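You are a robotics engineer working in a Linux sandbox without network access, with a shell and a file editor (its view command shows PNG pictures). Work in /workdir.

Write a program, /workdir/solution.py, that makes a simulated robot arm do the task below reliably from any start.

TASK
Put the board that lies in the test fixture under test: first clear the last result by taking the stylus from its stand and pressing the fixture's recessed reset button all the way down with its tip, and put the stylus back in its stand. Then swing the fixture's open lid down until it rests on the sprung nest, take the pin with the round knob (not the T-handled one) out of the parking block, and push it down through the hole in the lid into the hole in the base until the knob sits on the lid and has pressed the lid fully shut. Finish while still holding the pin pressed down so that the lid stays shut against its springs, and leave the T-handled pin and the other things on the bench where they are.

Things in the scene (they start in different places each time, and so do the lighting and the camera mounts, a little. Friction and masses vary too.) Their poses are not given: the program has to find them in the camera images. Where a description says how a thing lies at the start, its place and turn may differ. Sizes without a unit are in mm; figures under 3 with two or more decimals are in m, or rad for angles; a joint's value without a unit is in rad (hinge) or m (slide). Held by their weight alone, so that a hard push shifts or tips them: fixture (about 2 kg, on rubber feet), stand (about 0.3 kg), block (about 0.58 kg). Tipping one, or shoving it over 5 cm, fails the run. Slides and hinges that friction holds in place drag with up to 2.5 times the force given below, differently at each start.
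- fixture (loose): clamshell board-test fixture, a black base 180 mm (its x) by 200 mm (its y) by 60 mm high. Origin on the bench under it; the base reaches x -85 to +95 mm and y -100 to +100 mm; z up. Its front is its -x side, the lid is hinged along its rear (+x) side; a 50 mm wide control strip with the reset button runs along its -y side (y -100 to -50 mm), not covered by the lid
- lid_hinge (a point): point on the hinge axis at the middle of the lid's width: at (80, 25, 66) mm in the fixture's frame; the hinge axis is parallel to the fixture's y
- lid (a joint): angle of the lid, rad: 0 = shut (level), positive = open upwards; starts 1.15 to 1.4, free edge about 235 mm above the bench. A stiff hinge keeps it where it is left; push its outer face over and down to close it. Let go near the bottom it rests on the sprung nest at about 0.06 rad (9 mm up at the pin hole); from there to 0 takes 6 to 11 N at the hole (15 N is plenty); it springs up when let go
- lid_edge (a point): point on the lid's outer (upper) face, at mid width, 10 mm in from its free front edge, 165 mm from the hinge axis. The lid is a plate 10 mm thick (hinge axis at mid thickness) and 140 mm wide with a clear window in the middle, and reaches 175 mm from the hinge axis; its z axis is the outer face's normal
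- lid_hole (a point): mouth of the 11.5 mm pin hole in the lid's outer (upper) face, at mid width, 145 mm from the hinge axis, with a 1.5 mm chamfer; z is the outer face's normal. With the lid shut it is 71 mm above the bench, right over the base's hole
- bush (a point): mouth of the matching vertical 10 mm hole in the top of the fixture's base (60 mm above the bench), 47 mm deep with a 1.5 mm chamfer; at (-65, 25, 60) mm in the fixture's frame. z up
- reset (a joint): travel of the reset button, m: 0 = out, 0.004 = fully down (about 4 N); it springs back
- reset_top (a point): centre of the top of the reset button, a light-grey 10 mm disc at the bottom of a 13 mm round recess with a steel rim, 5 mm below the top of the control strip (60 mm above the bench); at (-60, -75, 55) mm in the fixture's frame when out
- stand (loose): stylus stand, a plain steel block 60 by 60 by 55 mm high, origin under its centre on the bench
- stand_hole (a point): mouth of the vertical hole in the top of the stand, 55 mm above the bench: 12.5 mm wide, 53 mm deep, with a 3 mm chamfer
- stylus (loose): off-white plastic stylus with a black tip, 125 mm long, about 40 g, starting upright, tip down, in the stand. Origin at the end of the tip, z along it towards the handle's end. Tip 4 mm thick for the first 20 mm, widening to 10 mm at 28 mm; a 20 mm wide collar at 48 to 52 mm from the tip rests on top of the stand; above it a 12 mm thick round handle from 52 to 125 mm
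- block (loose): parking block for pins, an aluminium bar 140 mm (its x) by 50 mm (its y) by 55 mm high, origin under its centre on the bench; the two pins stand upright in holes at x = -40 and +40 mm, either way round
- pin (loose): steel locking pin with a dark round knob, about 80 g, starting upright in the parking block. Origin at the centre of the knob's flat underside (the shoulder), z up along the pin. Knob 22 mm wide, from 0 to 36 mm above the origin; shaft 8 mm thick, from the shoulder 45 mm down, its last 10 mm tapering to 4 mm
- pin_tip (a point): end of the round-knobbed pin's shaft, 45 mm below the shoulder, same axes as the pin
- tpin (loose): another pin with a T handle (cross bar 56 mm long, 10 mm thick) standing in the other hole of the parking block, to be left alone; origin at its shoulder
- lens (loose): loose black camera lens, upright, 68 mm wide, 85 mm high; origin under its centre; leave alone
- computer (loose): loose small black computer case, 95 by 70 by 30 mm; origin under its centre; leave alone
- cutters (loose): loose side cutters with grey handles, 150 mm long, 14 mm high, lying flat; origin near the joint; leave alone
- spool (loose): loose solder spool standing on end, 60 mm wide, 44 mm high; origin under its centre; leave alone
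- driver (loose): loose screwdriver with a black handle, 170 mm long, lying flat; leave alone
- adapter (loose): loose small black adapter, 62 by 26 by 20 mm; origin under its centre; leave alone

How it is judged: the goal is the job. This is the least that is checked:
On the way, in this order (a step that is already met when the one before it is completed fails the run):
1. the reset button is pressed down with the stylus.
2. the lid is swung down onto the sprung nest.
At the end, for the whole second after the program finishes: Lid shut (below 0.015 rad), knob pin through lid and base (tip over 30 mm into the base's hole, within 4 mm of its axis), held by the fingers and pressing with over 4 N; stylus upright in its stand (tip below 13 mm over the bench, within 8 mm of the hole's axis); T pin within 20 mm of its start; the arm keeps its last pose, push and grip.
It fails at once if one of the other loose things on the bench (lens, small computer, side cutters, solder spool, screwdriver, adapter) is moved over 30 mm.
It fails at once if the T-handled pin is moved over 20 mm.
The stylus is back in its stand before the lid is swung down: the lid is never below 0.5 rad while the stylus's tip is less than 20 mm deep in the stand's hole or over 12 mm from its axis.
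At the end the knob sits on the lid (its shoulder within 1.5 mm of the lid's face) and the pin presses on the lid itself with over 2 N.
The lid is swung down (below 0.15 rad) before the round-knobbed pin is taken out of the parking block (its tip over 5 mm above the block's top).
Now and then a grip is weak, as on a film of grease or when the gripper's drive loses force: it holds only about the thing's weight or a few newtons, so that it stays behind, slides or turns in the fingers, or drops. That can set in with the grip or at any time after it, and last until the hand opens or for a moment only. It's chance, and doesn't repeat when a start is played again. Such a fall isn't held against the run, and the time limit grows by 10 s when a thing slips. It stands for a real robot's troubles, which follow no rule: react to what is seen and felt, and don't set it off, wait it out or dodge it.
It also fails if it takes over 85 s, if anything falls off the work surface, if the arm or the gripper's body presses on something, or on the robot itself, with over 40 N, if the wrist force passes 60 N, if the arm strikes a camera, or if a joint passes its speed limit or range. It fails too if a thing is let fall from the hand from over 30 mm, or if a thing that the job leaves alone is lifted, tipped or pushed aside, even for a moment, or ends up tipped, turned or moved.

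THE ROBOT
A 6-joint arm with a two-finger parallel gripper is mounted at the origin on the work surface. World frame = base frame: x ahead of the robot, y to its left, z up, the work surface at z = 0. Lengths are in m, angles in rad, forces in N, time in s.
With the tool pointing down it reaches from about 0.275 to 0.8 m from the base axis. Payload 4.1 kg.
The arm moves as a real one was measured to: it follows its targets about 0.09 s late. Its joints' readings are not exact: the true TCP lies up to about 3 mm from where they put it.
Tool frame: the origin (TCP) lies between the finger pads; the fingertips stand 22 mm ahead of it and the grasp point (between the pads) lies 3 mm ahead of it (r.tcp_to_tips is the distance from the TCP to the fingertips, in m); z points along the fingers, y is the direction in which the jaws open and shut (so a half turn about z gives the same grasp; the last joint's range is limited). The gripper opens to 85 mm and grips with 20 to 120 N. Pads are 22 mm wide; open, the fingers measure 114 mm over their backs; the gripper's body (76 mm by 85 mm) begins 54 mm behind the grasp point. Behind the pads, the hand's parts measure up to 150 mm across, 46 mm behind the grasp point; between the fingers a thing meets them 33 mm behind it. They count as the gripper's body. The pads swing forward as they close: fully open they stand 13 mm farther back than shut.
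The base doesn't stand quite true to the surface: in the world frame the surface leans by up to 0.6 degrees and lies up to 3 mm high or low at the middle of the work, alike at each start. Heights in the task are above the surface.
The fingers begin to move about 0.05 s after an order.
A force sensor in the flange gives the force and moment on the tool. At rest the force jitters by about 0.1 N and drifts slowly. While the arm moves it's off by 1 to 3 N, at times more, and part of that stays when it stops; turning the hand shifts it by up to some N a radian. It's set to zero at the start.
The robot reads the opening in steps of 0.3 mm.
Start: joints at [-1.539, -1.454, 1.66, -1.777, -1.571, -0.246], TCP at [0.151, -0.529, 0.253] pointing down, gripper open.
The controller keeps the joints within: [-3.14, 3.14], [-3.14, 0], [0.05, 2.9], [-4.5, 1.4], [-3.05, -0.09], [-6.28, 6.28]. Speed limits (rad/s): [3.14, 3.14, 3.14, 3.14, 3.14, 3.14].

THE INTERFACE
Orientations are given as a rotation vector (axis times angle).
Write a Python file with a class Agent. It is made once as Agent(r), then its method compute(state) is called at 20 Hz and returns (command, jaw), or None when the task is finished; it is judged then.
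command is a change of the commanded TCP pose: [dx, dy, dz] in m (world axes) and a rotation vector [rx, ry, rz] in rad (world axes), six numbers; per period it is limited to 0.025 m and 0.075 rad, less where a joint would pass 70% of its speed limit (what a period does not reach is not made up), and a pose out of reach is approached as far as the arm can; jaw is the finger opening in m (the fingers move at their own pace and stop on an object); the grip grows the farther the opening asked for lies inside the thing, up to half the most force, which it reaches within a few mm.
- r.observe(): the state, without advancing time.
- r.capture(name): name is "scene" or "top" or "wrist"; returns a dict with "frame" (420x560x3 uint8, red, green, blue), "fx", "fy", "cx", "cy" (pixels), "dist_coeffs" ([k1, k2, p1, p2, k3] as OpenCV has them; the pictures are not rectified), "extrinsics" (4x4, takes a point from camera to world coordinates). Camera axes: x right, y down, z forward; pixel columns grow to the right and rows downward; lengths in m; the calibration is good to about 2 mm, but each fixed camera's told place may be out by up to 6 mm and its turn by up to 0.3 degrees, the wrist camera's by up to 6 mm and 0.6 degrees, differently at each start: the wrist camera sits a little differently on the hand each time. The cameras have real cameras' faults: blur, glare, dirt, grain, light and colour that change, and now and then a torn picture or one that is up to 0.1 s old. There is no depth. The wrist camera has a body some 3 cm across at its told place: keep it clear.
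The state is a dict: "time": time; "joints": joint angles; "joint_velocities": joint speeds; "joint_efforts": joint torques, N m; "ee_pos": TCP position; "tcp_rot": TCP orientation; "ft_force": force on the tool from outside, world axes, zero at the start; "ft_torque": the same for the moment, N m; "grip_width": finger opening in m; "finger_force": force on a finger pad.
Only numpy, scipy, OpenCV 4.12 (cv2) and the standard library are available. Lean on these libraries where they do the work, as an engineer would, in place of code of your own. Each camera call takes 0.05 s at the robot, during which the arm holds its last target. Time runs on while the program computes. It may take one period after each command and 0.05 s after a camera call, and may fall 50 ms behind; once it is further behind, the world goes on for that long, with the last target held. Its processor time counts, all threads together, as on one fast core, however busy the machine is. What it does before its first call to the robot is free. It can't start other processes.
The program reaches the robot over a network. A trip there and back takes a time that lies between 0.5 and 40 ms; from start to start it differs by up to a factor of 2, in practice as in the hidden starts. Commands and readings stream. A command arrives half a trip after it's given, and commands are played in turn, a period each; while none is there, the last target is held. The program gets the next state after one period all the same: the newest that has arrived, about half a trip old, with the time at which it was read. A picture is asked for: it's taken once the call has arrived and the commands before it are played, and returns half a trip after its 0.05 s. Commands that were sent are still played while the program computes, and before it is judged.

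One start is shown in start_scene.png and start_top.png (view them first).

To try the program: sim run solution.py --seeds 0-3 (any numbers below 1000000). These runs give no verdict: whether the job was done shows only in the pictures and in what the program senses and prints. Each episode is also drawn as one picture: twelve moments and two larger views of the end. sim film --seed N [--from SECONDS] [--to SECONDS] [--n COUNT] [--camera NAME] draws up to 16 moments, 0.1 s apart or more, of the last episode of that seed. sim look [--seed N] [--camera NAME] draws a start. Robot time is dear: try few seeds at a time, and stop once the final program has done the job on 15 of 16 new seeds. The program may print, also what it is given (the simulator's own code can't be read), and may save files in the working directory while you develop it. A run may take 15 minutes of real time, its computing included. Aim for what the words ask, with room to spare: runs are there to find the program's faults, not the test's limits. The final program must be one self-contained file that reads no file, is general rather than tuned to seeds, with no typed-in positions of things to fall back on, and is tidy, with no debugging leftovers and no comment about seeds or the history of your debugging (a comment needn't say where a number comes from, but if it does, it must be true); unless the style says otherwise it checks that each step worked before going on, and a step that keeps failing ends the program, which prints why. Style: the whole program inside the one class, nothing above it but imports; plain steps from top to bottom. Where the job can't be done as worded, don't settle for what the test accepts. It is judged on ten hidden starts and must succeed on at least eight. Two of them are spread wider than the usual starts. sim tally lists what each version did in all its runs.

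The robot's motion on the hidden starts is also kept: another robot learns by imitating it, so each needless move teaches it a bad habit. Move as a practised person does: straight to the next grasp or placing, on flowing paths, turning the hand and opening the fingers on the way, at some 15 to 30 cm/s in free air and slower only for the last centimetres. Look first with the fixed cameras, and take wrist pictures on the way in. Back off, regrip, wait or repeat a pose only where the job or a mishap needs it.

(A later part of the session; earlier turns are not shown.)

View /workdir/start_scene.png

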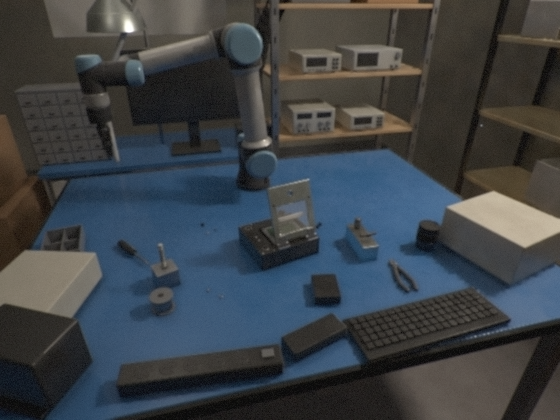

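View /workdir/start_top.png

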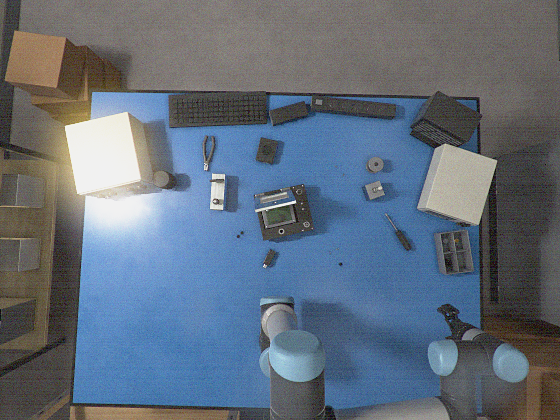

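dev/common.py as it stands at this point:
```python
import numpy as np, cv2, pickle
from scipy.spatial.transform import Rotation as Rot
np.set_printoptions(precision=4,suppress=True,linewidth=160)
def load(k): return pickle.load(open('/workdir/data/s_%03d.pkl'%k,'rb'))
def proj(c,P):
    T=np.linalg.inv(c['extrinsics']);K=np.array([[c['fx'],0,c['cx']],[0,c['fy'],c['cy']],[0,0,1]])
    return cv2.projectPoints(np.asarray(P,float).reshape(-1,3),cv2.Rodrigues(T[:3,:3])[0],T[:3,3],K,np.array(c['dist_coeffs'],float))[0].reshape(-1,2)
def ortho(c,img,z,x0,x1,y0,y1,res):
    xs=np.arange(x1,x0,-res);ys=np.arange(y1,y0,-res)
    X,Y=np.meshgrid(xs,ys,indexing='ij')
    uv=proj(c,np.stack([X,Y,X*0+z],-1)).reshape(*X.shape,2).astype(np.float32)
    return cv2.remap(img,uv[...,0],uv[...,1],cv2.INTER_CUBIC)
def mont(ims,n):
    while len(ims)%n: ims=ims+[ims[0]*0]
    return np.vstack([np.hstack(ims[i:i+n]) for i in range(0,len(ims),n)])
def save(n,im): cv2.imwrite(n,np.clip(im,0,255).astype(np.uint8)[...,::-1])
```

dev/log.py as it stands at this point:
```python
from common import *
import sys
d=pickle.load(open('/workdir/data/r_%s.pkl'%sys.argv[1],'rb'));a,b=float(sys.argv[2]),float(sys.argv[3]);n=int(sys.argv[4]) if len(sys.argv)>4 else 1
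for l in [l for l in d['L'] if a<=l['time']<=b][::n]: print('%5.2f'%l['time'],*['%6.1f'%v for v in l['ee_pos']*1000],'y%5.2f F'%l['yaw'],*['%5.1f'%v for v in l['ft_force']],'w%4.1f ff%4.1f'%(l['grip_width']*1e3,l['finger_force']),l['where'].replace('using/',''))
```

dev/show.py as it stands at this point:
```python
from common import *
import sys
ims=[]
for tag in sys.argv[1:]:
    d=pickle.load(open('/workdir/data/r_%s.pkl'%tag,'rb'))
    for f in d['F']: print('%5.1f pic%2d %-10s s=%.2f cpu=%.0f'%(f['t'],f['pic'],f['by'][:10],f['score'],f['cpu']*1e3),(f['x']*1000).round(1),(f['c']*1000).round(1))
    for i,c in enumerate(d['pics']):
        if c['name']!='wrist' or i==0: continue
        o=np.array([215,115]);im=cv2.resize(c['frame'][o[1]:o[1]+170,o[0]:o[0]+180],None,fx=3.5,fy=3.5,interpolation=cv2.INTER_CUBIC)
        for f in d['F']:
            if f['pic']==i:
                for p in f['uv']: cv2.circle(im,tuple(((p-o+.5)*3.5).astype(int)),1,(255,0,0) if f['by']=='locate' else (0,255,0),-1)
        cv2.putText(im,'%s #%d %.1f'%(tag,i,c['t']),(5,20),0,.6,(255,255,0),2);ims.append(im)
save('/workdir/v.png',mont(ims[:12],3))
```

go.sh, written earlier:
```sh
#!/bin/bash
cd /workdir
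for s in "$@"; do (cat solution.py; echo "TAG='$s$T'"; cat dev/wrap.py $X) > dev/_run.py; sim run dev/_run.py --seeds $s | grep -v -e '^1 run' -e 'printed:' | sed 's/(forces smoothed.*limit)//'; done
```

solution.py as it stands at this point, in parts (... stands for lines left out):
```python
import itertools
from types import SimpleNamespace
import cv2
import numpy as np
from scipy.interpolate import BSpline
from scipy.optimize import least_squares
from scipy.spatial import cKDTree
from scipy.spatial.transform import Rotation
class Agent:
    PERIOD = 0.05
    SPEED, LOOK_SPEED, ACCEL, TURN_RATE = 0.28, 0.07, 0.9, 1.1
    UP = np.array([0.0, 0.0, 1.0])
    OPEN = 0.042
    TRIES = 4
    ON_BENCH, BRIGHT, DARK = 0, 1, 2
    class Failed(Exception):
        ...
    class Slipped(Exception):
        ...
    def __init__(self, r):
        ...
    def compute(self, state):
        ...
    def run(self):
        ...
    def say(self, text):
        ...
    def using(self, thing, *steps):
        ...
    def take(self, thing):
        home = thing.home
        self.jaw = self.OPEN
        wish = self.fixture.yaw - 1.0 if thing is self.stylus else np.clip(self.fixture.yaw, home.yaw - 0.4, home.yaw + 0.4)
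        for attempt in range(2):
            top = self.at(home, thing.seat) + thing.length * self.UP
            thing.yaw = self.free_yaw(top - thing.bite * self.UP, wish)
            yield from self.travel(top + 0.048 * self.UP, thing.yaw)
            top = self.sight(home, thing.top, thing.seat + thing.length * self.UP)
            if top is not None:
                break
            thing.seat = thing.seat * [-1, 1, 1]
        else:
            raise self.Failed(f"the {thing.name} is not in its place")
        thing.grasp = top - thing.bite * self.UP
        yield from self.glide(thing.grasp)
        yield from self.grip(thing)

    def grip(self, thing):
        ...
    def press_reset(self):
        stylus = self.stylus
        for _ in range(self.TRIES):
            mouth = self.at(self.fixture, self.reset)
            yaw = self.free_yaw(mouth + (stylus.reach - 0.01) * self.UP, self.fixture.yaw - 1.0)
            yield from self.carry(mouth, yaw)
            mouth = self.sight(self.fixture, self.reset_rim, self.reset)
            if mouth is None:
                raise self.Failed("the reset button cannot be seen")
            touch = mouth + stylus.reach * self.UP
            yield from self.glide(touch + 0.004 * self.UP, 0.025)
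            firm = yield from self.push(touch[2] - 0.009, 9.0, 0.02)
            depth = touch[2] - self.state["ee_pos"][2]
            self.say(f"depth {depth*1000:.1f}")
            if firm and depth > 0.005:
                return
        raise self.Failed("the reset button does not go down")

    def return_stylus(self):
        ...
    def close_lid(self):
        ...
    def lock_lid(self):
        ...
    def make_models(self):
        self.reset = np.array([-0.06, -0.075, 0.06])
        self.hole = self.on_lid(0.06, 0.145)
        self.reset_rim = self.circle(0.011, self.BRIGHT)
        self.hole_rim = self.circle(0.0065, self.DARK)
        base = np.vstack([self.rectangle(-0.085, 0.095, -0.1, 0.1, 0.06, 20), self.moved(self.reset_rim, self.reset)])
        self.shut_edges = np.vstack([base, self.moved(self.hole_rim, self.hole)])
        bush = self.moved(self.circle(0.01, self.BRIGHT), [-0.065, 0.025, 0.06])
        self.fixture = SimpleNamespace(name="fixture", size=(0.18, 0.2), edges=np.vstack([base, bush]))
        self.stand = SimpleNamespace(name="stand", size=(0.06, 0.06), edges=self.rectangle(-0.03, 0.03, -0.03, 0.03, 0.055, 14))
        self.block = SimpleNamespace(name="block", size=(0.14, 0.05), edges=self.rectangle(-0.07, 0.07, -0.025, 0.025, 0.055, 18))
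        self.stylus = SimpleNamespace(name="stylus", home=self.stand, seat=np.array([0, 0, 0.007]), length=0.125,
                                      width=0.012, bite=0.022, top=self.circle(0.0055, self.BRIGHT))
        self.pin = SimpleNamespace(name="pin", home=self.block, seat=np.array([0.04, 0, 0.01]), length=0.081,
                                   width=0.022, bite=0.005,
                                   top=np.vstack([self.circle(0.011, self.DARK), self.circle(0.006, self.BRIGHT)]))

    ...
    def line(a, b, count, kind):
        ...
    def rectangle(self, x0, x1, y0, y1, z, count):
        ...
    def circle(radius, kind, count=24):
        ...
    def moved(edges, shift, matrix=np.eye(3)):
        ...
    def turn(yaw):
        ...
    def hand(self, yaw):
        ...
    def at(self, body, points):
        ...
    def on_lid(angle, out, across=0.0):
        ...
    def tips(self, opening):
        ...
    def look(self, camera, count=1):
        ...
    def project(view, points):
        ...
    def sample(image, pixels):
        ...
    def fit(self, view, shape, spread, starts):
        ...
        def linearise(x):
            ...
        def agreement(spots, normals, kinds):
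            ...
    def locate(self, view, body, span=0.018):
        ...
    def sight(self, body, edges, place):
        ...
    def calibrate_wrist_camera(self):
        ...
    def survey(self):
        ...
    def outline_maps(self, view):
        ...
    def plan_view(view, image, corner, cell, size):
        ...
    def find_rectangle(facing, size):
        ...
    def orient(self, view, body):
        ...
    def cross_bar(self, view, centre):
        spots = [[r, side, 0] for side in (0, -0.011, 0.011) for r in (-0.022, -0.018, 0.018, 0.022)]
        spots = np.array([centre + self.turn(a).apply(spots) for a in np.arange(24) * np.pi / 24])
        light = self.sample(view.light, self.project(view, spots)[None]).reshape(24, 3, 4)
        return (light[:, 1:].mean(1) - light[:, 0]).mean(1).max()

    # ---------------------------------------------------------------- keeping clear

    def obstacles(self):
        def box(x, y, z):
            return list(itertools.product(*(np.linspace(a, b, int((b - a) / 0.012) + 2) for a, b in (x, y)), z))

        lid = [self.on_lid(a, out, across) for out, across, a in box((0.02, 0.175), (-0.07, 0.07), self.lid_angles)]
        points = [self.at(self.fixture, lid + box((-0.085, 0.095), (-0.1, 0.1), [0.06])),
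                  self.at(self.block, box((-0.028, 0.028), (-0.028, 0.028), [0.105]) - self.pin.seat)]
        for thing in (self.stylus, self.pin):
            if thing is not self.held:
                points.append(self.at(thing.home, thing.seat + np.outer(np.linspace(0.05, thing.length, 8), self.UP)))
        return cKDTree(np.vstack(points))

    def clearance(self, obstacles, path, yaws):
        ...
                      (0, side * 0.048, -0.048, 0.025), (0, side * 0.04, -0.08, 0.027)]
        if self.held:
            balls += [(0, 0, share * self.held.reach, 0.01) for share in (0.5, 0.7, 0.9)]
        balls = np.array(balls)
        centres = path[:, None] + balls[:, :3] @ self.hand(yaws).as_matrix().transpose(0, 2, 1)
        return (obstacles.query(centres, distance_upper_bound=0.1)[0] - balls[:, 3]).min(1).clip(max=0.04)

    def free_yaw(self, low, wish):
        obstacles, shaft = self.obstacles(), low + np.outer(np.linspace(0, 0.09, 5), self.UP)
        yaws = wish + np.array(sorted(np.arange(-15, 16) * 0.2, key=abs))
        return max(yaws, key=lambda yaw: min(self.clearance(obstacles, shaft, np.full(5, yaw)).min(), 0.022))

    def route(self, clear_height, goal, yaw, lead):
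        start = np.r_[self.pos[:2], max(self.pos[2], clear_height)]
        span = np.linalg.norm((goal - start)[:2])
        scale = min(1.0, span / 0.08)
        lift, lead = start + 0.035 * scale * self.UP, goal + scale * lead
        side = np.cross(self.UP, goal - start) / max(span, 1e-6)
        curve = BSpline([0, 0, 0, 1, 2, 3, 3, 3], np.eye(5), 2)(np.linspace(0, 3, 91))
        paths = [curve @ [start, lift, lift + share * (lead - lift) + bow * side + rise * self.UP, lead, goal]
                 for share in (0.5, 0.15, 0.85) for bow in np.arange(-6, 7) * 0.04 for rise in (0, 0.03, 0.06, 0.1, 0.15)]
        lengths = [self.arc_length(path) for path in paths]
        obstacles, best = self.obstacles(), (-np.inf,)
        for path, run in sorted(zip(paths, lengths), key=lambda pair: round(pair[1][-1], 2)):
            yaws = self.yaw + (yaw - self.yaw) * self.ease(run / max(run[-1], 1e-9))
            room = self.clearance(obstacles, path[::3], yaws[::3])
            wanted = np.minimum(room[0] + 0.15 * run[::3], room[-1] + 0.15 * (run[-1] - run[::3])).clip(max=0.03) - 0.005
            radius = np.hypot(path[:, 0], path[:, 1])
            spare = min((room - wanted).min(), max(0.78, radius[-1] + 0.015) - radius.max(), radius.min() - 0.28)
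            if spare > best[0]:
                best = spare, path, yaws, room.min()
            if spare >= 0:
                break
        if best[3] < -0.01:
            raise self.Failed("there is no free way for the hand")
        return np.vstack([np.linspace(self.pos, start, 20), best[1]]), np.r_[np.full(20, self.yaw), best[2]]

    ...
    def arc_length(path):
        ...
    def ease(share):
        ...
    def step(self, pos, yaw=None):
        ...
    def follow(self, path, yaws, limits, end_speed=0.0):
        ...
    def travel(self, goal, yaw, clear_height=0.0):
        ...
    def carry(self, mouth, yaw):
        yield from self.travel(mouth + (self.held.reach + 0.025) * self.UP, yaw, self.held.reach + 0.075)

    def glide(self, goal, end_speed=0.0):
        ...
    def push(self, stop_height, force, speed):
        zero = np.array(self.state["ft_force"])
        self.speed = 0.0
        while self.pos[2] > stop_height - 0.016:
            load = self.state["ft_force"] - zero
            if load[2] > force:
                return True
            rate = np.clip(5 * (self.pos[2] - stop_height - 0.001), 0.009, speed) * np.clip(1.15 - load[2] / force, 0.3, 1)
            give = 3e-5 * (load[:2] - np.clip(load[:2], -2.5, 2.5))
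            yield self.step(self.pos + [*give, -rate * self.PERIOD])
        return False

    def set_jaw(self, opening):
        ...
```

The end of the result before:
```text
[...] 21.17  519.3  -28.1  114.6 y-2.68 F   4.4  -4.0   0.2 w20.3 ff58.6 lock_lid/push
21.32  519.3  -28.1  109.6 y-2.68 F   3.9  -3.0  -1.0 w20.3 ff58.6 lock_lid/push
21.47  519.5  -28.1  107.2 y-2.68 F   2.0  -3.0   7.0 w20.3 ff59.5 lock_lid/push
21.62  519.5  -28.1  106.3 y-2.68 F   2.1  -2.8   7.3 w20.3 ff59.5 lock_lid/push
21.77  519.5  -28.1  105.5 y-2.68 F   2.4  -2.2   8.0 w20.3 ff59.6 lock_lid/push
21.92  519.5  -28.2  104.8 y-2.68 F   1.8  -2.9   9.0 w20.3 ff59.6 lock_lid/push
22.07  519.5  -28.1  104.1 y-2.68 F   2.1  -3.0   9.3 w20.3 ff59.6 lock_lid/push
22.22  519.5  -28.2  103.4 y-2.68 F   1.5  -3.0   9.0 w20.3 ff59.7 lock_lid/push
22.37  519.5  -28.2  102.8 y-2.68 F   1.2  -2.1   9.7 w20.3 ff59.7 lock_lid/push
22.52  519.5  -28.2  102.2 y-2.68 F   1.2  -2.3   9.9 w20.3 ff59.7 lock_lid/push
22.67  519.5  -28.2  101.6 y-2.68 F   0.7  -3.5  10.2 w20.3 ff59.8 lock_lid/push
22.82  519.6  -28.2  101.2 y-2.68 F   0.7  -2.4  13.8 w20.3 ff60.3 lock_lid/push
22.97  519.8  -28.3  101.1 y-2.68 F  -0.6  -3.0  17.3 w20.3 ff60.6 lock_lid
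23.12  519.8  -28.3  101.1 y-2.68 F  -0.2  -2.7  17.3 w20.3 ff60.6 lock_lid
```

```bash
cd /workdir; cat > dev/ed.py <<'E'
def edit(pairs,f='/workdir/solution.py'):
    s=open(f).read()
    for a,b in pairs:
        assert s.count(a)==1,(s.count(a),a)
        s=s.replace(a,b)
    open(f,'w').write(s)
E
cd dev; python3 - <<'E'
from ed import edit
edit([
("    def obstacles(self):","    def obstacles(self, but):"),
("if thing is not self.held:","if thing is not but:"),
("def free_yaw(self, low, wish):\n        obstacles, shaft = self.obstacles(),","def free_yaw(self, thing, low, wish):\n        obstacles, shaft = self.obstacles(thing),"),
("self.free_yaw(top","self.free_yaw(thing, top"),("self.free_yaw(mouth","self.free_yaw(stylus, mouth"),
("self.obstacles(), (-np.inf,)","self.obstacles(self.held), (-np.inf,)"),
("round(pair[1][-1], 2)","pair[1][-1]"),
("lift, lead = start + 0.035 * scale * self.UP, goal + scale * lead","lead = goal + scale * lead\n        lift = start + np.clip(lead[2] - start[2], 0, 0.05) * scale * self.UP"),
("self.shut_edges = np.vstack([base, self.moved(self.hole_rim, self.hole)])",
"""lid = self.moved(self.rectangle(-0.175, 0, -0.07, 0.07, 0.005, 20), [0.08, 0.025, 0.066], Rotation.from_rotvec([0, 0.06, 0]).as_matrix())
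        lid[20:40, 6] = self.BRIGHT
        self.shut_edges = np.vstack([base[base[:, 1] < -0.055], lid[lid[:, 0] < 0.06], self.moved(self.hole_rim, self.hole)])"""),
("self.circle(0.01, self.BRIGHT)","self.reset_rim"),
("self.held.reach + 0.025) * self.UP, yaw","self.held.reach + 0.035) * self.UP, yaw"),
("rate = np.clip(5 * (self.pos[2] - stop_height - 0.001), 0.009, speed) * np.clip(1.15 - load[2] / force, 0.3, 1)",
"""rate = np.clip(7 * (self.pos[2] - stop_height - 0.001), 0.009, speed)
            rate = min(rate, np.interp(load[2] / force, [0.15, 0.3, 0.7, 0.9], [speed, 0.014, 0.01, 0.004]))"""),
])
E
cd ..; dev/go.sh 1 2 3 4 5 12; python3 - <<'E'
import sys;sys.path.insert(0,'dev')
from common import *
ims=[]
for t in (1,2,3,4,5,12):
    d=pickle.load(open('data/r_%d.pkl'%t,'rb'));print(t,' '.join('%.2f'%f['score'] for f in d['F']))
    for i in (4,8):
        if i<len(d['pics']): ims.append(cv2.resize(255*(d['pics'][i]['frame'][190:340,270:370]/255)**.7,None,fx=4,fy=4,interpolation=cv2.INTER_CUBIC))
save('v.png',mont(ims,4))
E
```

View /workdir/v.png

```text
seed 1: ran (27.41 s, 0.26 s of it while the program computed)
  peaks : {'wrist_N': 24.49, 'joint_speed': 0.45}
    10.0 s: depth 13.0
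    14.4 s: seat 0.0
    25.8 s: depth 54.8
    26.1 s: done
seed 1 drawn, picture: /workdir/pics/film_39_1.png
seed 2: ran (29.12 s, 0.23 s of it while the program computed)
  peaks : {'wrist_N': 17.88, 'joint_speed': 0.46}
    9.1 s: depth 12.1
    15.7 s: seat 0.0
    27.5 s: depth 53.4
    27.8 s: done
seed 2 drawn, picture: /workdir/pics/film_40_2.png
seed 3: ran (24.19 s, 0.25 s of it while the program computed)
  peaks : {'wrist_N': 18.88, 'joint_speed': 0.42}
    7.2 s: depth 9.4
    10.9 s: seat 0.1
    22.6 s: depth 54.8
    22.9 s: done
seed 3 drawn, picture: /workdir/pics/film_41_3.png
seed 4: ran (23.87 s, 0.18 s of it while the program computed)
  peaks : {'wrist_N': 24.08, 'joint_speed': 0.47}
    7.0 s: depth 9.0
    11.1 s: seat 0.1
    22.3 s: depth 56.5
    22.6 s: done
seed 4 drawn, picture: /workdir/pics/film_42_4.png
seed 5: ran (24.91 s, 0.23 s of it while the program computed)
  peaks : {'wrist_N': 20.82, 'joint_speed': 0.44}
    7.3 s: depth 10.2
    11.7 s: seat 0.0
    23.3 s: depth 56.5
    23.6 s: done
seed 5 drawn, picture: /workdir/pics/film_43_5.png
seed 12: ran (26.27 s, 0.23 s of it while the program computed)
  peaks : {'wrist_N': 21.25, 'joint_speed': 0.45}
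    9.0 s: depth 11.4
    13.5 s: seat 0.1
    24.7 s: depth 47.3
    25.0 s: done
seed 12 drawn, picture: /workdir/pics/film_44_12.png
1 0.97 0.94 0.63 0.95 0.95 0.82 0.64 0.83 0.99 0.71 0.96 0.95 0.98 0.82 0.96 0.97
2 0.96 0.96 0.68 0.94 0.96 0.78 0.95 0.87 0.99 0.72 0.97 0.97 0.98 0.56 0.95 0.94
3 0.98 0.94 0.72 0.93 0.94 0.84 0.92 0.91 0.91 0.81 0.94 0.00 0.95 0.99 0.94 0.74 0.95 0.97
4 0.97 0.94 0.65 0.95 0.96 0.90 0.63 0.90 0.92 0.89 0.92 0.00 0.93 0.98 0.82 0.90 0.95 0.92
5 0.96 0.91 0.68 0.94 0.92 0.78 0.88 0.87 0.94 0.78 0.97 0.84 0.95 0.74 0.96 0.96
12 0.97 0.95 0.66 0.96 0.94 0.83 0.87 0.81 0.99 0.75 0.92 0.98 0.86 0.83 0.95 0.95
```

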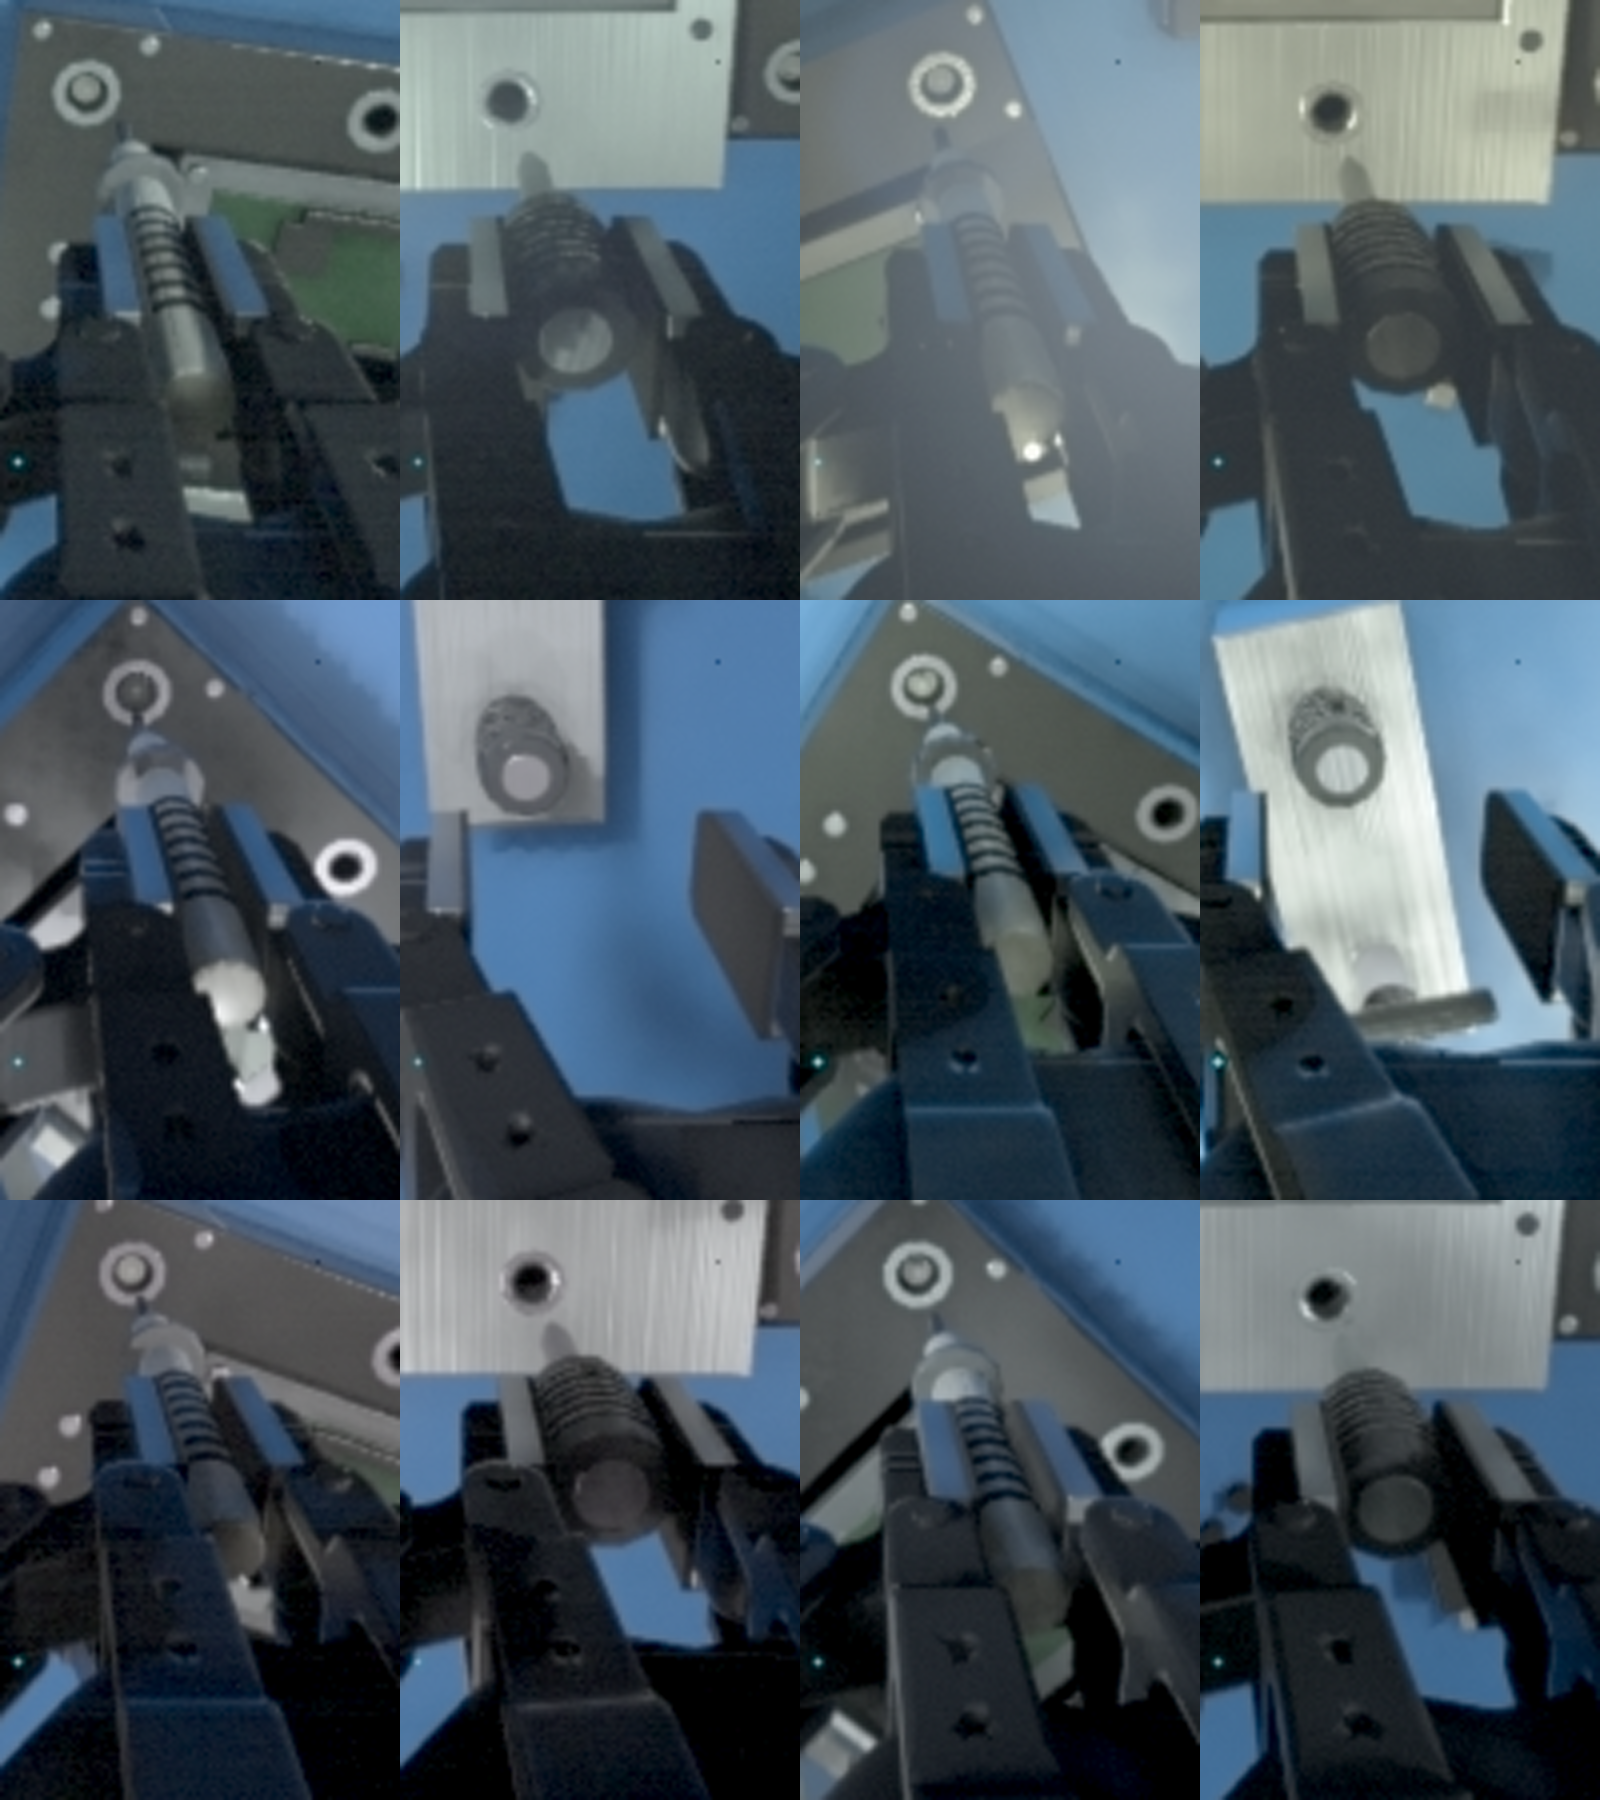

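```bash
cd /workdir; python3 dev/log.py 12 24 26; python3 dev/log.py 12 16.5 18.6 2; python3 dev/log.py 4 20.8 23 2; python3 dev/log.py 2 0 20 6; python3 dev/show.py 12 1
```

```text
24.01  521.5  110.4  121.7 y-0.19 F   0.2  -1.0  -0.8 w19.8 ff59.8 lock_lid/push
24.06  521.5  110.4  119.9 y-0.19 F  -0.2  -0.1  -1.1 w19.8 ff59.8 lock_lid/push
24.11  521.5  110.4  118.2 y-0.19 F  -0.2  -0.4  -0.8 w19.8 ff59.8 lock_lid/push
24.16  521.5  110.4  116.4 y-0.19 F  -1.2  -0.2   4.3 w19.8 ff60.5 lock_lid/push
24.21  521.8  110.4  115.1 y-0.19 F  -2.3  -0.1   8.6 w19.8 ff60.8 lock_lid/push
24.26  521.8  110.4  114.0 y-0.19 F  -2.1  -0.3   9.6 w19.8 ff60.9 lock_lid/push
24.31  521.8  110.4  113.2 y-0.19 F  -2.5  -0.2  10.1 w19.8 ff60.9 lock_lid/push
24.36  521.9  110.4  112.7 y-0.19 F  -1.3  -0.3  10.4 w19.8 ff61.0 lock_lid/push
24.41  521.9  110.4  112.2 y-0.19 F  -2.2  -0.2  10.6 w19.8 ff61.0 lock_lid/push
24.46  521.9  110.4  111.8 y-0.19 F  -2.4  -0.9  11.0 w19.8 ff61.1 lock_lid/push
24.51  521.9  110.4  111.3 y-0.19 F  -2.3  -0.7  11.4 w19.8 ff61.1 lock_lid/push
24.56  521.9  110.4  111.0 y-0.19 F  -3.0  -0.5  11.7 w19.8 ff61.2 lock_lid/push
24.61  521.9  110.4  110.6 y-0.19 F  -3.2  -0.4  12.8 w19.8 ff61.2 lock_lid/push
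24.66  521.9  110.4  110.3 y-0.19 F  -4.8  -0.1  18.1 w19.8 ff61.8 lock_lid
24.71  522.0  110.4  110.3 y-0.19 F  -6.1  -0.3  21.2 w19.8 ff62.1 lock_lid
24.76  522.0  110.4  110.3 y-0.19 F  -6.2  -0.2  21.4 w19.8 ff62.1 lock_lid
24.81  522.0  110.4  110.3 y-0.19 F  -6.6  -0.5  21.5 w19.8 ff62.1 lock_lid
24.86  522.0  110.4  110.3 y-0.19 F  -6.2  -0.3  21.6 w19.8 ff62.1 lock_lid
24.91  522.0  110.4  110.3 y-0.19 F  -6.3  -0.5  21.6 w19.8 ff62.1 lock_lid
24.96  522.0  110.4  110.3 y-0.19 F  -6.3  -0.1  21.3 w19.8 ff62.1 
16.52  542.4  107.1  166.8 y-0.19 F  -1.5  -2.7   4.4 w42.0 ff 1.8 close_lid
16.62  533.6  108.8  149.6 y-0.19 F  -1.9  -1.0   5.0 w42.0 ff 1.7 close_lid
16.73  526.9  110.0  131.4 y-0.19 F   1.4  -2.9   2.9 w42.0 ff 1.6 close_lid
16.82  523.3  110.7  117.3 y-0.19 F   1.0  -2.5   2.6 w42.0 ff 1.4 close_lid
16.93  521.8  111.0  109.4 y-0.19 F   2.2  -2.1   3.0 w42.0 ff 1.3 close_lid
17.02  521.2  111.2  104.8 y-0.19 F   1.9  -2.9   2.3 w42.0 ff 1.2 close_lid
17.12  521.0  111.3  101.5 y-0.19 F   0.2  -2.3   7.6 w42.0 ff 3.9 close_lid
17.23  520.8  111.3   99.4 y-0.19 F   0.2  -2.1   7.4 w42.0 ff 4.2 close_lid/glide/follow
17.32  520.3  111.4  100.6 y-0.19 F  -1.0   0.0  -1.8 w42.0 ff 0.0 close_lid/glide/follow
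17.43  520.1  111.5  109.7 y-0.19 F  -0.9  -0.6  -0.7 w42.0 ff 0.0 close_lid/glide/follow
17.52  520.3  111.5  123.4 y-0.19 F  -0.3  -0.2   1.2 w42.0 ff 0.0 take/travel/follow
17.69  520.2  111.3  135.1 y-0.19 F  -0.6  -0.8  -1.4 w42.0 ff 0.0 take/travel/follow
17.79  520.2  108.2  146.5 y-0.19 F  -1.4   0.8  -0.7 w42.0 ff 0.0 take/travel/follow
17.89  521.1   95.8  161.4 y-0.19 F  -0.2   1.1   0.7 w42.0 ff 0.0 take/travel/follow
17.99  522.3   72.9  172.3 y-0.19 F   0.6  -0.0   2.5 w42.0 ff 0.0 take/travel/follow
18.09  523.5   45.9  177.4 y-0.19 F  -1.1  -0.2  -0.0 w42.0 ff 0.0 take/travel/follow
18.19  524.7   18.3  178.9 y-0.19 F  -0.7   0.3  -0.2 w42.0 ff 0.0 take/travel/follow
18.29  525.9   -9.4  179.0 y-0.19 F   0.2   0.2  -0.6 w42.0 ff 0.0 take/travel/follow
18.39  527.1  -37.1  179.0 y-0.19 F   0.1  -0.2   0.4 w42.0 ff 0.0 take/travel/follow
18.49  528.4  -64.8  179.0 y-0.19 F  -1.2   0.7  -0.3 w42.0 ff 0.0 take/travel/follow
18.59  529.6  -92.5  179.0 y-0.19 F  -0.3  -0.3   0.7 w42.0 ff 0.0 take/travel/follow
20.82  489.2  132.4  133.7 y-0.24 F   2.3  -1.1   0.2 w20.3 ff58.6 lock_lid/push
20.92  489.2  132.4  130.2 y-0.24 F   1.7  -0.6  -0.6 w20.3 ff58.6 lock_lid/push
21.02  489.2  132.4  126.7 y-0.24 F   2.0  -0.2  -0.7 w20.3 ff58.6 lock_lid/push
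21.12  489.2  132.4  123.1 y-0.24 F   1.6  -0.1   0.1 w20.3 ff58.6 lock_lid/push
21.22  489.2  132.4  119.6 y-0.24 F   2.5  -0.7   0.1 w20.3 ff58.6 lock_lid/push
21.32  489.2  132.4  116.1 y-0.24 F   2.4  -0.4   0.5 w20.3 ff58.6 lock_lid/push
21.42  489.2  132.4  112.6 y-0.24 F   2.6   0.2  -0.3 w20.3 ff58.6 lock_lid/push
21.52  489.3  132.4  109.3 y-0.24 F   0.7   0.4   6.0 w20.3 ff59.0 lock_lid/push
21.62  489.3  132.4  107.1 y-0.24 F   0.3   0.5   6.7 w20.3 ff59.1 lock_lid/push
21.72  489.3  132.5  105.9 y-0.24 F   0.2   0.6   7.9 w20.3 ff59.2 lock_lid/push
21.82  489.4  132.5  105.0 y-0.24 F  -0.1   0.3   8.6 w20.3 ff59.2 lock_lid/push
21.92  489.4  132.5  104.2 y-0.24 F  -0.4   0.1   9.0 w20.3 ff59.3 lock_lid/push
22.02  489.3  132.5  103.3 y-0.24 F   0.2   1.3   9.3 w20.3 ff59.4 lock_lid/push
22.12  489.3  132.5  102.4 y-0.24 F  -0.6   0.6   9.7 w20.3 ff59.6 lock_lid/push
22.22  489.3  132.5  101.6 y-0.24 F  -1.2   0.9  10.8 w20.3 ff59.7 lock_lid/push
22.32  489.4  132.5  101.1 y-0.24 F  -6.3   0.5  22.7 w20.3 ff60.8 lock_lid
22.42  489.4  132.5  101.0 y-0.24 F  -6.7   0.6  22.8 w20.3 ff60.9 lock_lid
22.52  489.4  132.5  101.0 y-0.24 F  -6.5   0.5  22.6 w20.3 ff60.9 lock_lid
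 0.00  150.8 -528.9  253.3 y-1.29 F   0.0   0.0   0.0 w85.3 ff 0.0 take/travel/follow
 0.69  161.5 -510.9  252.4 y-1.29 F  -0.0  -0.6  -0.5 w52.8 ff 0.0 take/travel/follow
 0.99  201.2 -443.8  249.8 y-1.29 F   0.3  -0.7   0.5 w42.0 ff 0.0 take/travel/follow
 1.29  243.6 -372.1  246.9 y-1.28 F   0.4  -1.9   0.1 w42.0 ff 0.0 take/travel/follow
 1.59  286.0 -300.3  244.0 y-1.28 F   0.0   0.4  -0.1 w42.0 ff 0.0 take/travel/follow
 1.89  328.3 -228.6  241.0 y-1.27 F  -0.5  -0.4   1.0 w42.0 ff 0.0 take/travel/follow
 2.19  370.6 -156.9  238.1 y-1.26 F  -0.7   0.4   0.7 w42.0 ff 0.0 take/travel/follow
 2.49  412.9  -85.2  235.2 y-1.25 F  -0.6  -0.4  -0.3 w42.0 ff 0.0 take/travel/follow
 2.79  455.2  -13.5  232.1 y-1.25 F  -0.2  -0.8  -1.2 w42.0 ff 0.0 take/travel/follow
 3.09  497.5   58.2  228.4 y-1.24 F   0.1  -0.0  -0.1 w42.0 ff 0.0 take/travel/follow
 3.39  539.8  129.8  223.6 y-1.23 F   0.3  -1.1   0.5 w42.0 ff 0.0 take/travel/follow
 3.69  582.0  201.4  216.8 y-1.23 F  -0.1  -1.1   0.9 w42.0 ff 0.0 take/travel/follow
 3.99  621.2  268.0  204.5 y-1.23 F   1.2   1.1   0.2 w42.0 ff 0.0 take/travel/follow
 4.36  629.8  282.8  177.9 y-1.23 F   0.6  -0.4   1.8 w42.0 ff 0.0 take/glide/follow
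 4.66  622.6  283.4  139.1 y-1.23 F  -0.3  -0.3   0.8 w42.0 ff 0.0 take/glide/follow
 4.96  621.2  283.5  110.4 y-1.23 F  -0.2  -0.6  -0.6 w37.2 ff 0.0 take/grip/set_jaw
 5.26  621.4  283.5  110.3 y-1.23 F   0.2  -0.4   0.7 w10.6 ff58.3 press_reset/carry/travel/follow
 5.56  621.1  283.5  130.6 y-1.23 F  -1.1   0.7  -1.2 w10.6 ff58.3 press_reset/carry/travel/follow
 5.86  619.1  277.1  195.0 y-1.27 F   0.4   0.2  -0.5 w10.6 ff58.3 press_reset/carry/travel/follow
 6.16  596.3  211.5  225.0 y-1.47 F   0.2   0.6  -0.1 w10.6 ff58.3 press_reset/carry/travel/follow
 6.46  568.9  133.5  232.2 y-1.76 F  -0.6   0.3  -0.3 w10.6 ff58.3 press_reset/carry/travel/follow
 6.76  541.5   55.4  234.5 y-2.04 F   1.3  -0.6  -0.9 w10.6 ff58.3 press_reset/carry/travel/follow
 7.06  514.0  -22.8  236.7 y-2.21 F  -0.3  -0.8  -0.8 w10.6 ff58.3 press_reset/carry/travel/follow
 7.36  495.7  -75.5  223.8 y-2.23 F  -1.1  -0.9   1.1 w10.6 ff58.3 press_reset/carry/travel/follow
 7.72  491.7  -76.8  185.8 y-2.23 F  -0.5  -1.0  -0.9 w10.6 ff58.3 press_reset/glide/follow
 8.02  489.3  -75.9  165.7 y-2.23 F  -0.5  -1.6   0.3 w10.6 ff58.3 press_reset/push
 8.32  489.4  -75.9  159.9 y-2.23 F  -0.7  -1.0  -0.5 w10.6 ff58.3 press_reset/push
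 8.62  489.4  -75.9  156.0 y-2.23 F  -1.2  -1.6   1.0 w10.6 ff58.4 press_reset/push
 8.92  489.4  -75.9  153.4 y-2.23 F  -0.9  -1.3   2.8 w10.6 ff58.7 press_reset/push
 9.22  489.5  -76.0  152.1 y-2.23 F  -1.0  -1.1   3.0 w10.6 ff58.7 return_stylus/carry/travel/follow
 9.52  489.9  -73.1  190.6 y-2.20 F  -1.3  -3.5  -0.8 w10.6 ff58.4 return_stylus/carry/travel/follow
 9.82  498.6  -15.0  226.4 y-2.02 F  -1.0  -2.4  -1.5 w10.6 ff58.4 return_stylus/carry/travel/follow
10.12  512.8   65.8  230.0 y-1.75 F  -0.1  -2.1  -1.7 w10.6 ff58.4 return_stylus/carry/travel/follow
10.42  539.4  143.3  231.2 y-1.47 F  -1.0  -1.3  -0.3 w10.6 ff58.4 return_stylus/carry/travel/follow
10.72  579.0  215.3  232.0 y-1.27 F   0.3   0.7  -0.4 w10.6 ff58.4 return_stylus/carry/travel/follow
11.02  616.9  276.3  219.7 y-1.23 F   0.3   0.6   0.6 w10.6 ff58.4 return_stylus/carry/travel/follow
11.38  621.4  283.7  187.0 y-1.23 F  -0.3  -1.6   0.9 w10.6 ff58.4 return_stylus/glide/follow
11.68  620.7  283.9  158.2 y-1.23 F  -0.5  -1.2  -1.0 w10.6 ff58.4 return_stylus/push
11.97  620.8  283.9  153.5 y-1.23 F   1.0  -0.3   0.7 w10.6 ff58.4 return_stylus/push
12.28  620.8  283.9  150.3 y-1.23 F   0.4  -0.8  -0.1 w10.6 ff58.4 return_stylus/push
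12.57  620.8  283.9  146.7 y-1.23 F   0.4  -0.5  -0.4 w10.6 ff58.4 return_stylus/push
12.88  620.8  283.9  143.3 y-1.23 F  -0.5  -0.4   0.2 w10.6 ff58.4 return_stylus/push
13.18  620.8  283.9  140.0 y-1.23 F  -0.2  -0.8   0.1 w10.6 ff58.4 return_stylus/push
13.47  620.8  283.9  136.6 y-1.23 F  -0.1  -0.7  -0.3 w10.6 ff58.4 return_stylus/push
13.78  620.8  283.9  133.1 y-1.23 F   1.0   0.1  -0.5 w10.6 ff58.4 return_stylus/push
14.07  620.8  283.9  129.3 y-1.23 F   0.3  -0.3  -0.4 w10.6 ff58.4 return_stylus/push
14.38  620.8  283.9  125.4 y-1.23 F   0.5  -0.5  -0.2 w10.6 ff58.4 return_stylus/push
14.68  620.8  283.9  121.8 y-1.23 F   0.5   0.2  -0.4 w10.6 ff58.4 return_stylus/push
14.97  620.8  283.9  118.2 y-1.23 F  -0.0  -0.4  -0.1 w10.6 ff58.4 return_stylus/push
15.28  620.8  283.9  114.6 y-1.23 F  -0.3  -0.2  -0.5 w10.6 ff58.4 return_stylus/push
15.57  620.8  283.9  111.5 y-1.23 F  -0.5   0.5   0.7 w10.6 ff58.4 return_stylus/push
15.88  620.8  283.9  109.6 y-1.23 F  -0.6   0.4   0.5 w22.4 ff 0.0 return_stylus/set_jaw
16.18  620.8  283.9  109.6 y-1.23 F  -0.3   0.7   0.5 w42.0 ff 0.0 close_lid
16.48  620.7  283.8  140.4 y-1.23 F   0.6  -1.2  -2.0 w42.0 ff 0.0 close_lid
16.77  636.4  264.1  202.1 y-1.09 F  -1.8   0.7  -0.1 w42.0 ff 0.0 close_lid
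17.07  683.8  200.9  223.4 y-0.81 F   1.4   1.3   0.7 w42.0 ff 0.0 close_lid
17.38  712.3  124.5  234.2 y-0.49 F   0.6   2.4  -0.0 w42.0 ff 0.0 close_lid
17.68  700.7   43.7  245.1 y-0.28 F  -0.0   0.6  -0.3 w42.0 ff 0.0 close_lid
17.98  665.7  -13.7  246.6 y-0.25 F  -0.6  -0.5   0.8 w42.0 ff 0.0 close_lid
18.27  621.9   -6.3  238.9 y-0.25 F   1.2   1.2   0.3 w42.0 ff 1.2 close_lid
18.57  577.0    4.7  218.9 y-0.25 F   1.0  -0.7   3.7 w42.0 ff 1.7 close_lid
18.88  538.5   14.4  182.0 y-0.25 F  -1.1  -1.1   3.6 w42.0 ff 1.6 close_lid
19.18  513.4   20.7  131.3 y-0.25 F  -1.8  -0.5   1.8 w42.0 ff 1.4 close_lid
19.48  508.0   22.0  105.4 y-0.25 F   1.2  -1.1   1.7 w42.0 ff 1.0 close_lid
19.77  507.1   22.3  101.4 y-0.25 F   0.4   0.7  -1.1 w42.0 ff 0.0 close_lid/glide/follow
  0.0 pic 0 calibrate_ s=0.97 cpu=16 [-1.2 -1.3  2.  -5.   2.  -2.1] [  8.7   4.5 -19.9]
  0.0 pic 2 locate     s=0.95 cpu=11 [-2.1  0.   0.  -8.3] [558.3  70.4  60. ]
  0.0 pic 2 locate     s=0.66 cpu=8 [-2.   0.1  0.  -7.6] [611.6  79.8  60. ]
  0.0 pic 2 locate     s=0.96 cpu=8 [-2.5  2.8 -0.  22.1] [ 575.5 -285.2   55. ]
  0.0 pic 2 locate     s=0.94 cpu=4 [-0.6 -0.3 -0.  20.3] [637.4 272.7  55. ]
  4.2 pic 3 locate     s=0.83 cpu=8 [-2.  -0.8 -0.5  5.4] [635.4 271.8  54.5]
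  4.2 pic 3 sight      s=0.87 cpu=4 [-0.4 -0.2] [635.  271.7 131.5]
  7.5 pic 4 locate     s=0.81 cpu=7 [ 0.9 -1.7  0.3 -8.8] [559.1  68.9  60.3]
  7.5 pic 4 sight      s=0.99 cpu=4 [-0.   0.1] [507.6  12.2  60.3]
 11.0 pic 5 locate     s=0.75 cpu=8 [ 0.   0.1 -0.5 -0.7] [635.4 272.   54. ]
 17.5 pic 6 locate     s=0.92 cpu=8 [-0.6 -0.7  2.1  0.6] [536.9  62.8  73.7]
 17.5 pic 6 sight      s=0.98 cpu=0 [ 0.2 -0.2] [521.8 110.1  82.1]
 19.4 pic 7 locate     s=0.86 cpu=4 [ 1.5 -3.4  1.1 -9.7] [ 577.  -288.6   56.1]
 19.4 pic 7 sight      s=0.83 cpu=4 [ 1.1 -1. ] [ 540.3 -276.5   92.1]
 22.4 pic 8 locate     s=0.95 cpu=12 [-0.3  0.7 -0.4  2.9] [536.6  63.4  73.3]
 22.4 pic 8 sight      s=0.95 cpu=5 [ 0.2 -0.5] [521.6 110.4  81.7]
  0.0 pic 0 calibrate_ s=0.97 cpu=16 [ 3.1  2.9 -0.2 -3.1  0.3  2.4] [  4.7   0.8 -17.6]
  0.0 pic 2 locate     s=0.94 cpu=12 [-0.5  0.9  0.1 -9.7] [579.4 120.5  60.1]
  0.0 pic 2 locate     s=0.63 cpu=12 [ -0.4   0.8   0.1 -10.3] [623.8 151.2  60.1]
  0.0 pic 2 locate     s=0.95 cpu=8 [-3.7 -0.3 -0.1  0.8] [ 625.3 -177.3   54.9]
  0.0 pic 2 locate     s=0.95 cpu=8 [ 0.2 -1.3  0.  13. ] [503.2 406.7  55. ]
  4.4 pic 3 locate     s=0.82 cpu=11 [ 2.5 -7.   0.5 -2.4] [505.7 399.7  55.6]
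  4.4 pic 3 sight      s=0.64 cpu=4 [ 1.1 -0. ] [506.7 399.7 132.6]
  8.2 pic 4 locate     s=0.83 cpu=8 [  6.1  -6.5   2.3 -12.9] [585.3 114.3  62.4]
  8.2 pic 4 sight      s=0.99 cpu=4 [ 0.4 -0.4] [562.7  40.7  62.4]
 12.6 pic 5 locate     s=0.71 cpu=12 [ 0.2 -0.2  0.3 -6.2] [505.9 399.5  55.8]
 18.6 pic 6 locate     s=0.96 cpu=12 [-0.6 -1.1  0.6  3. ] [567.4  99.1  74.3]
 18.6 pic 6 sight      s=0.95 cpu=4 [0.1 0.2] [533.7 136.1  82.7]
 20.3 pic 7 locate     s=0.98 cpu=4 [ 5.3 -8.3  0.5 -3.7] [ 630.7 -185.5   55.4]
 20.3 pic 7 sight      s=0.82 cpu=4 [ 0.6 -0.3] [ 671.3 -186.    91.4]
 23.2 pic 8 locate     s=0.96 cpu=12 [-0.4  0.5 -0.3  1.7] [567.   99.5  74. ]
 23.2 pic 8 sight      s=0.97 cpu=4 [-0.4  0.2] [532.8 136.4  82.4]
```

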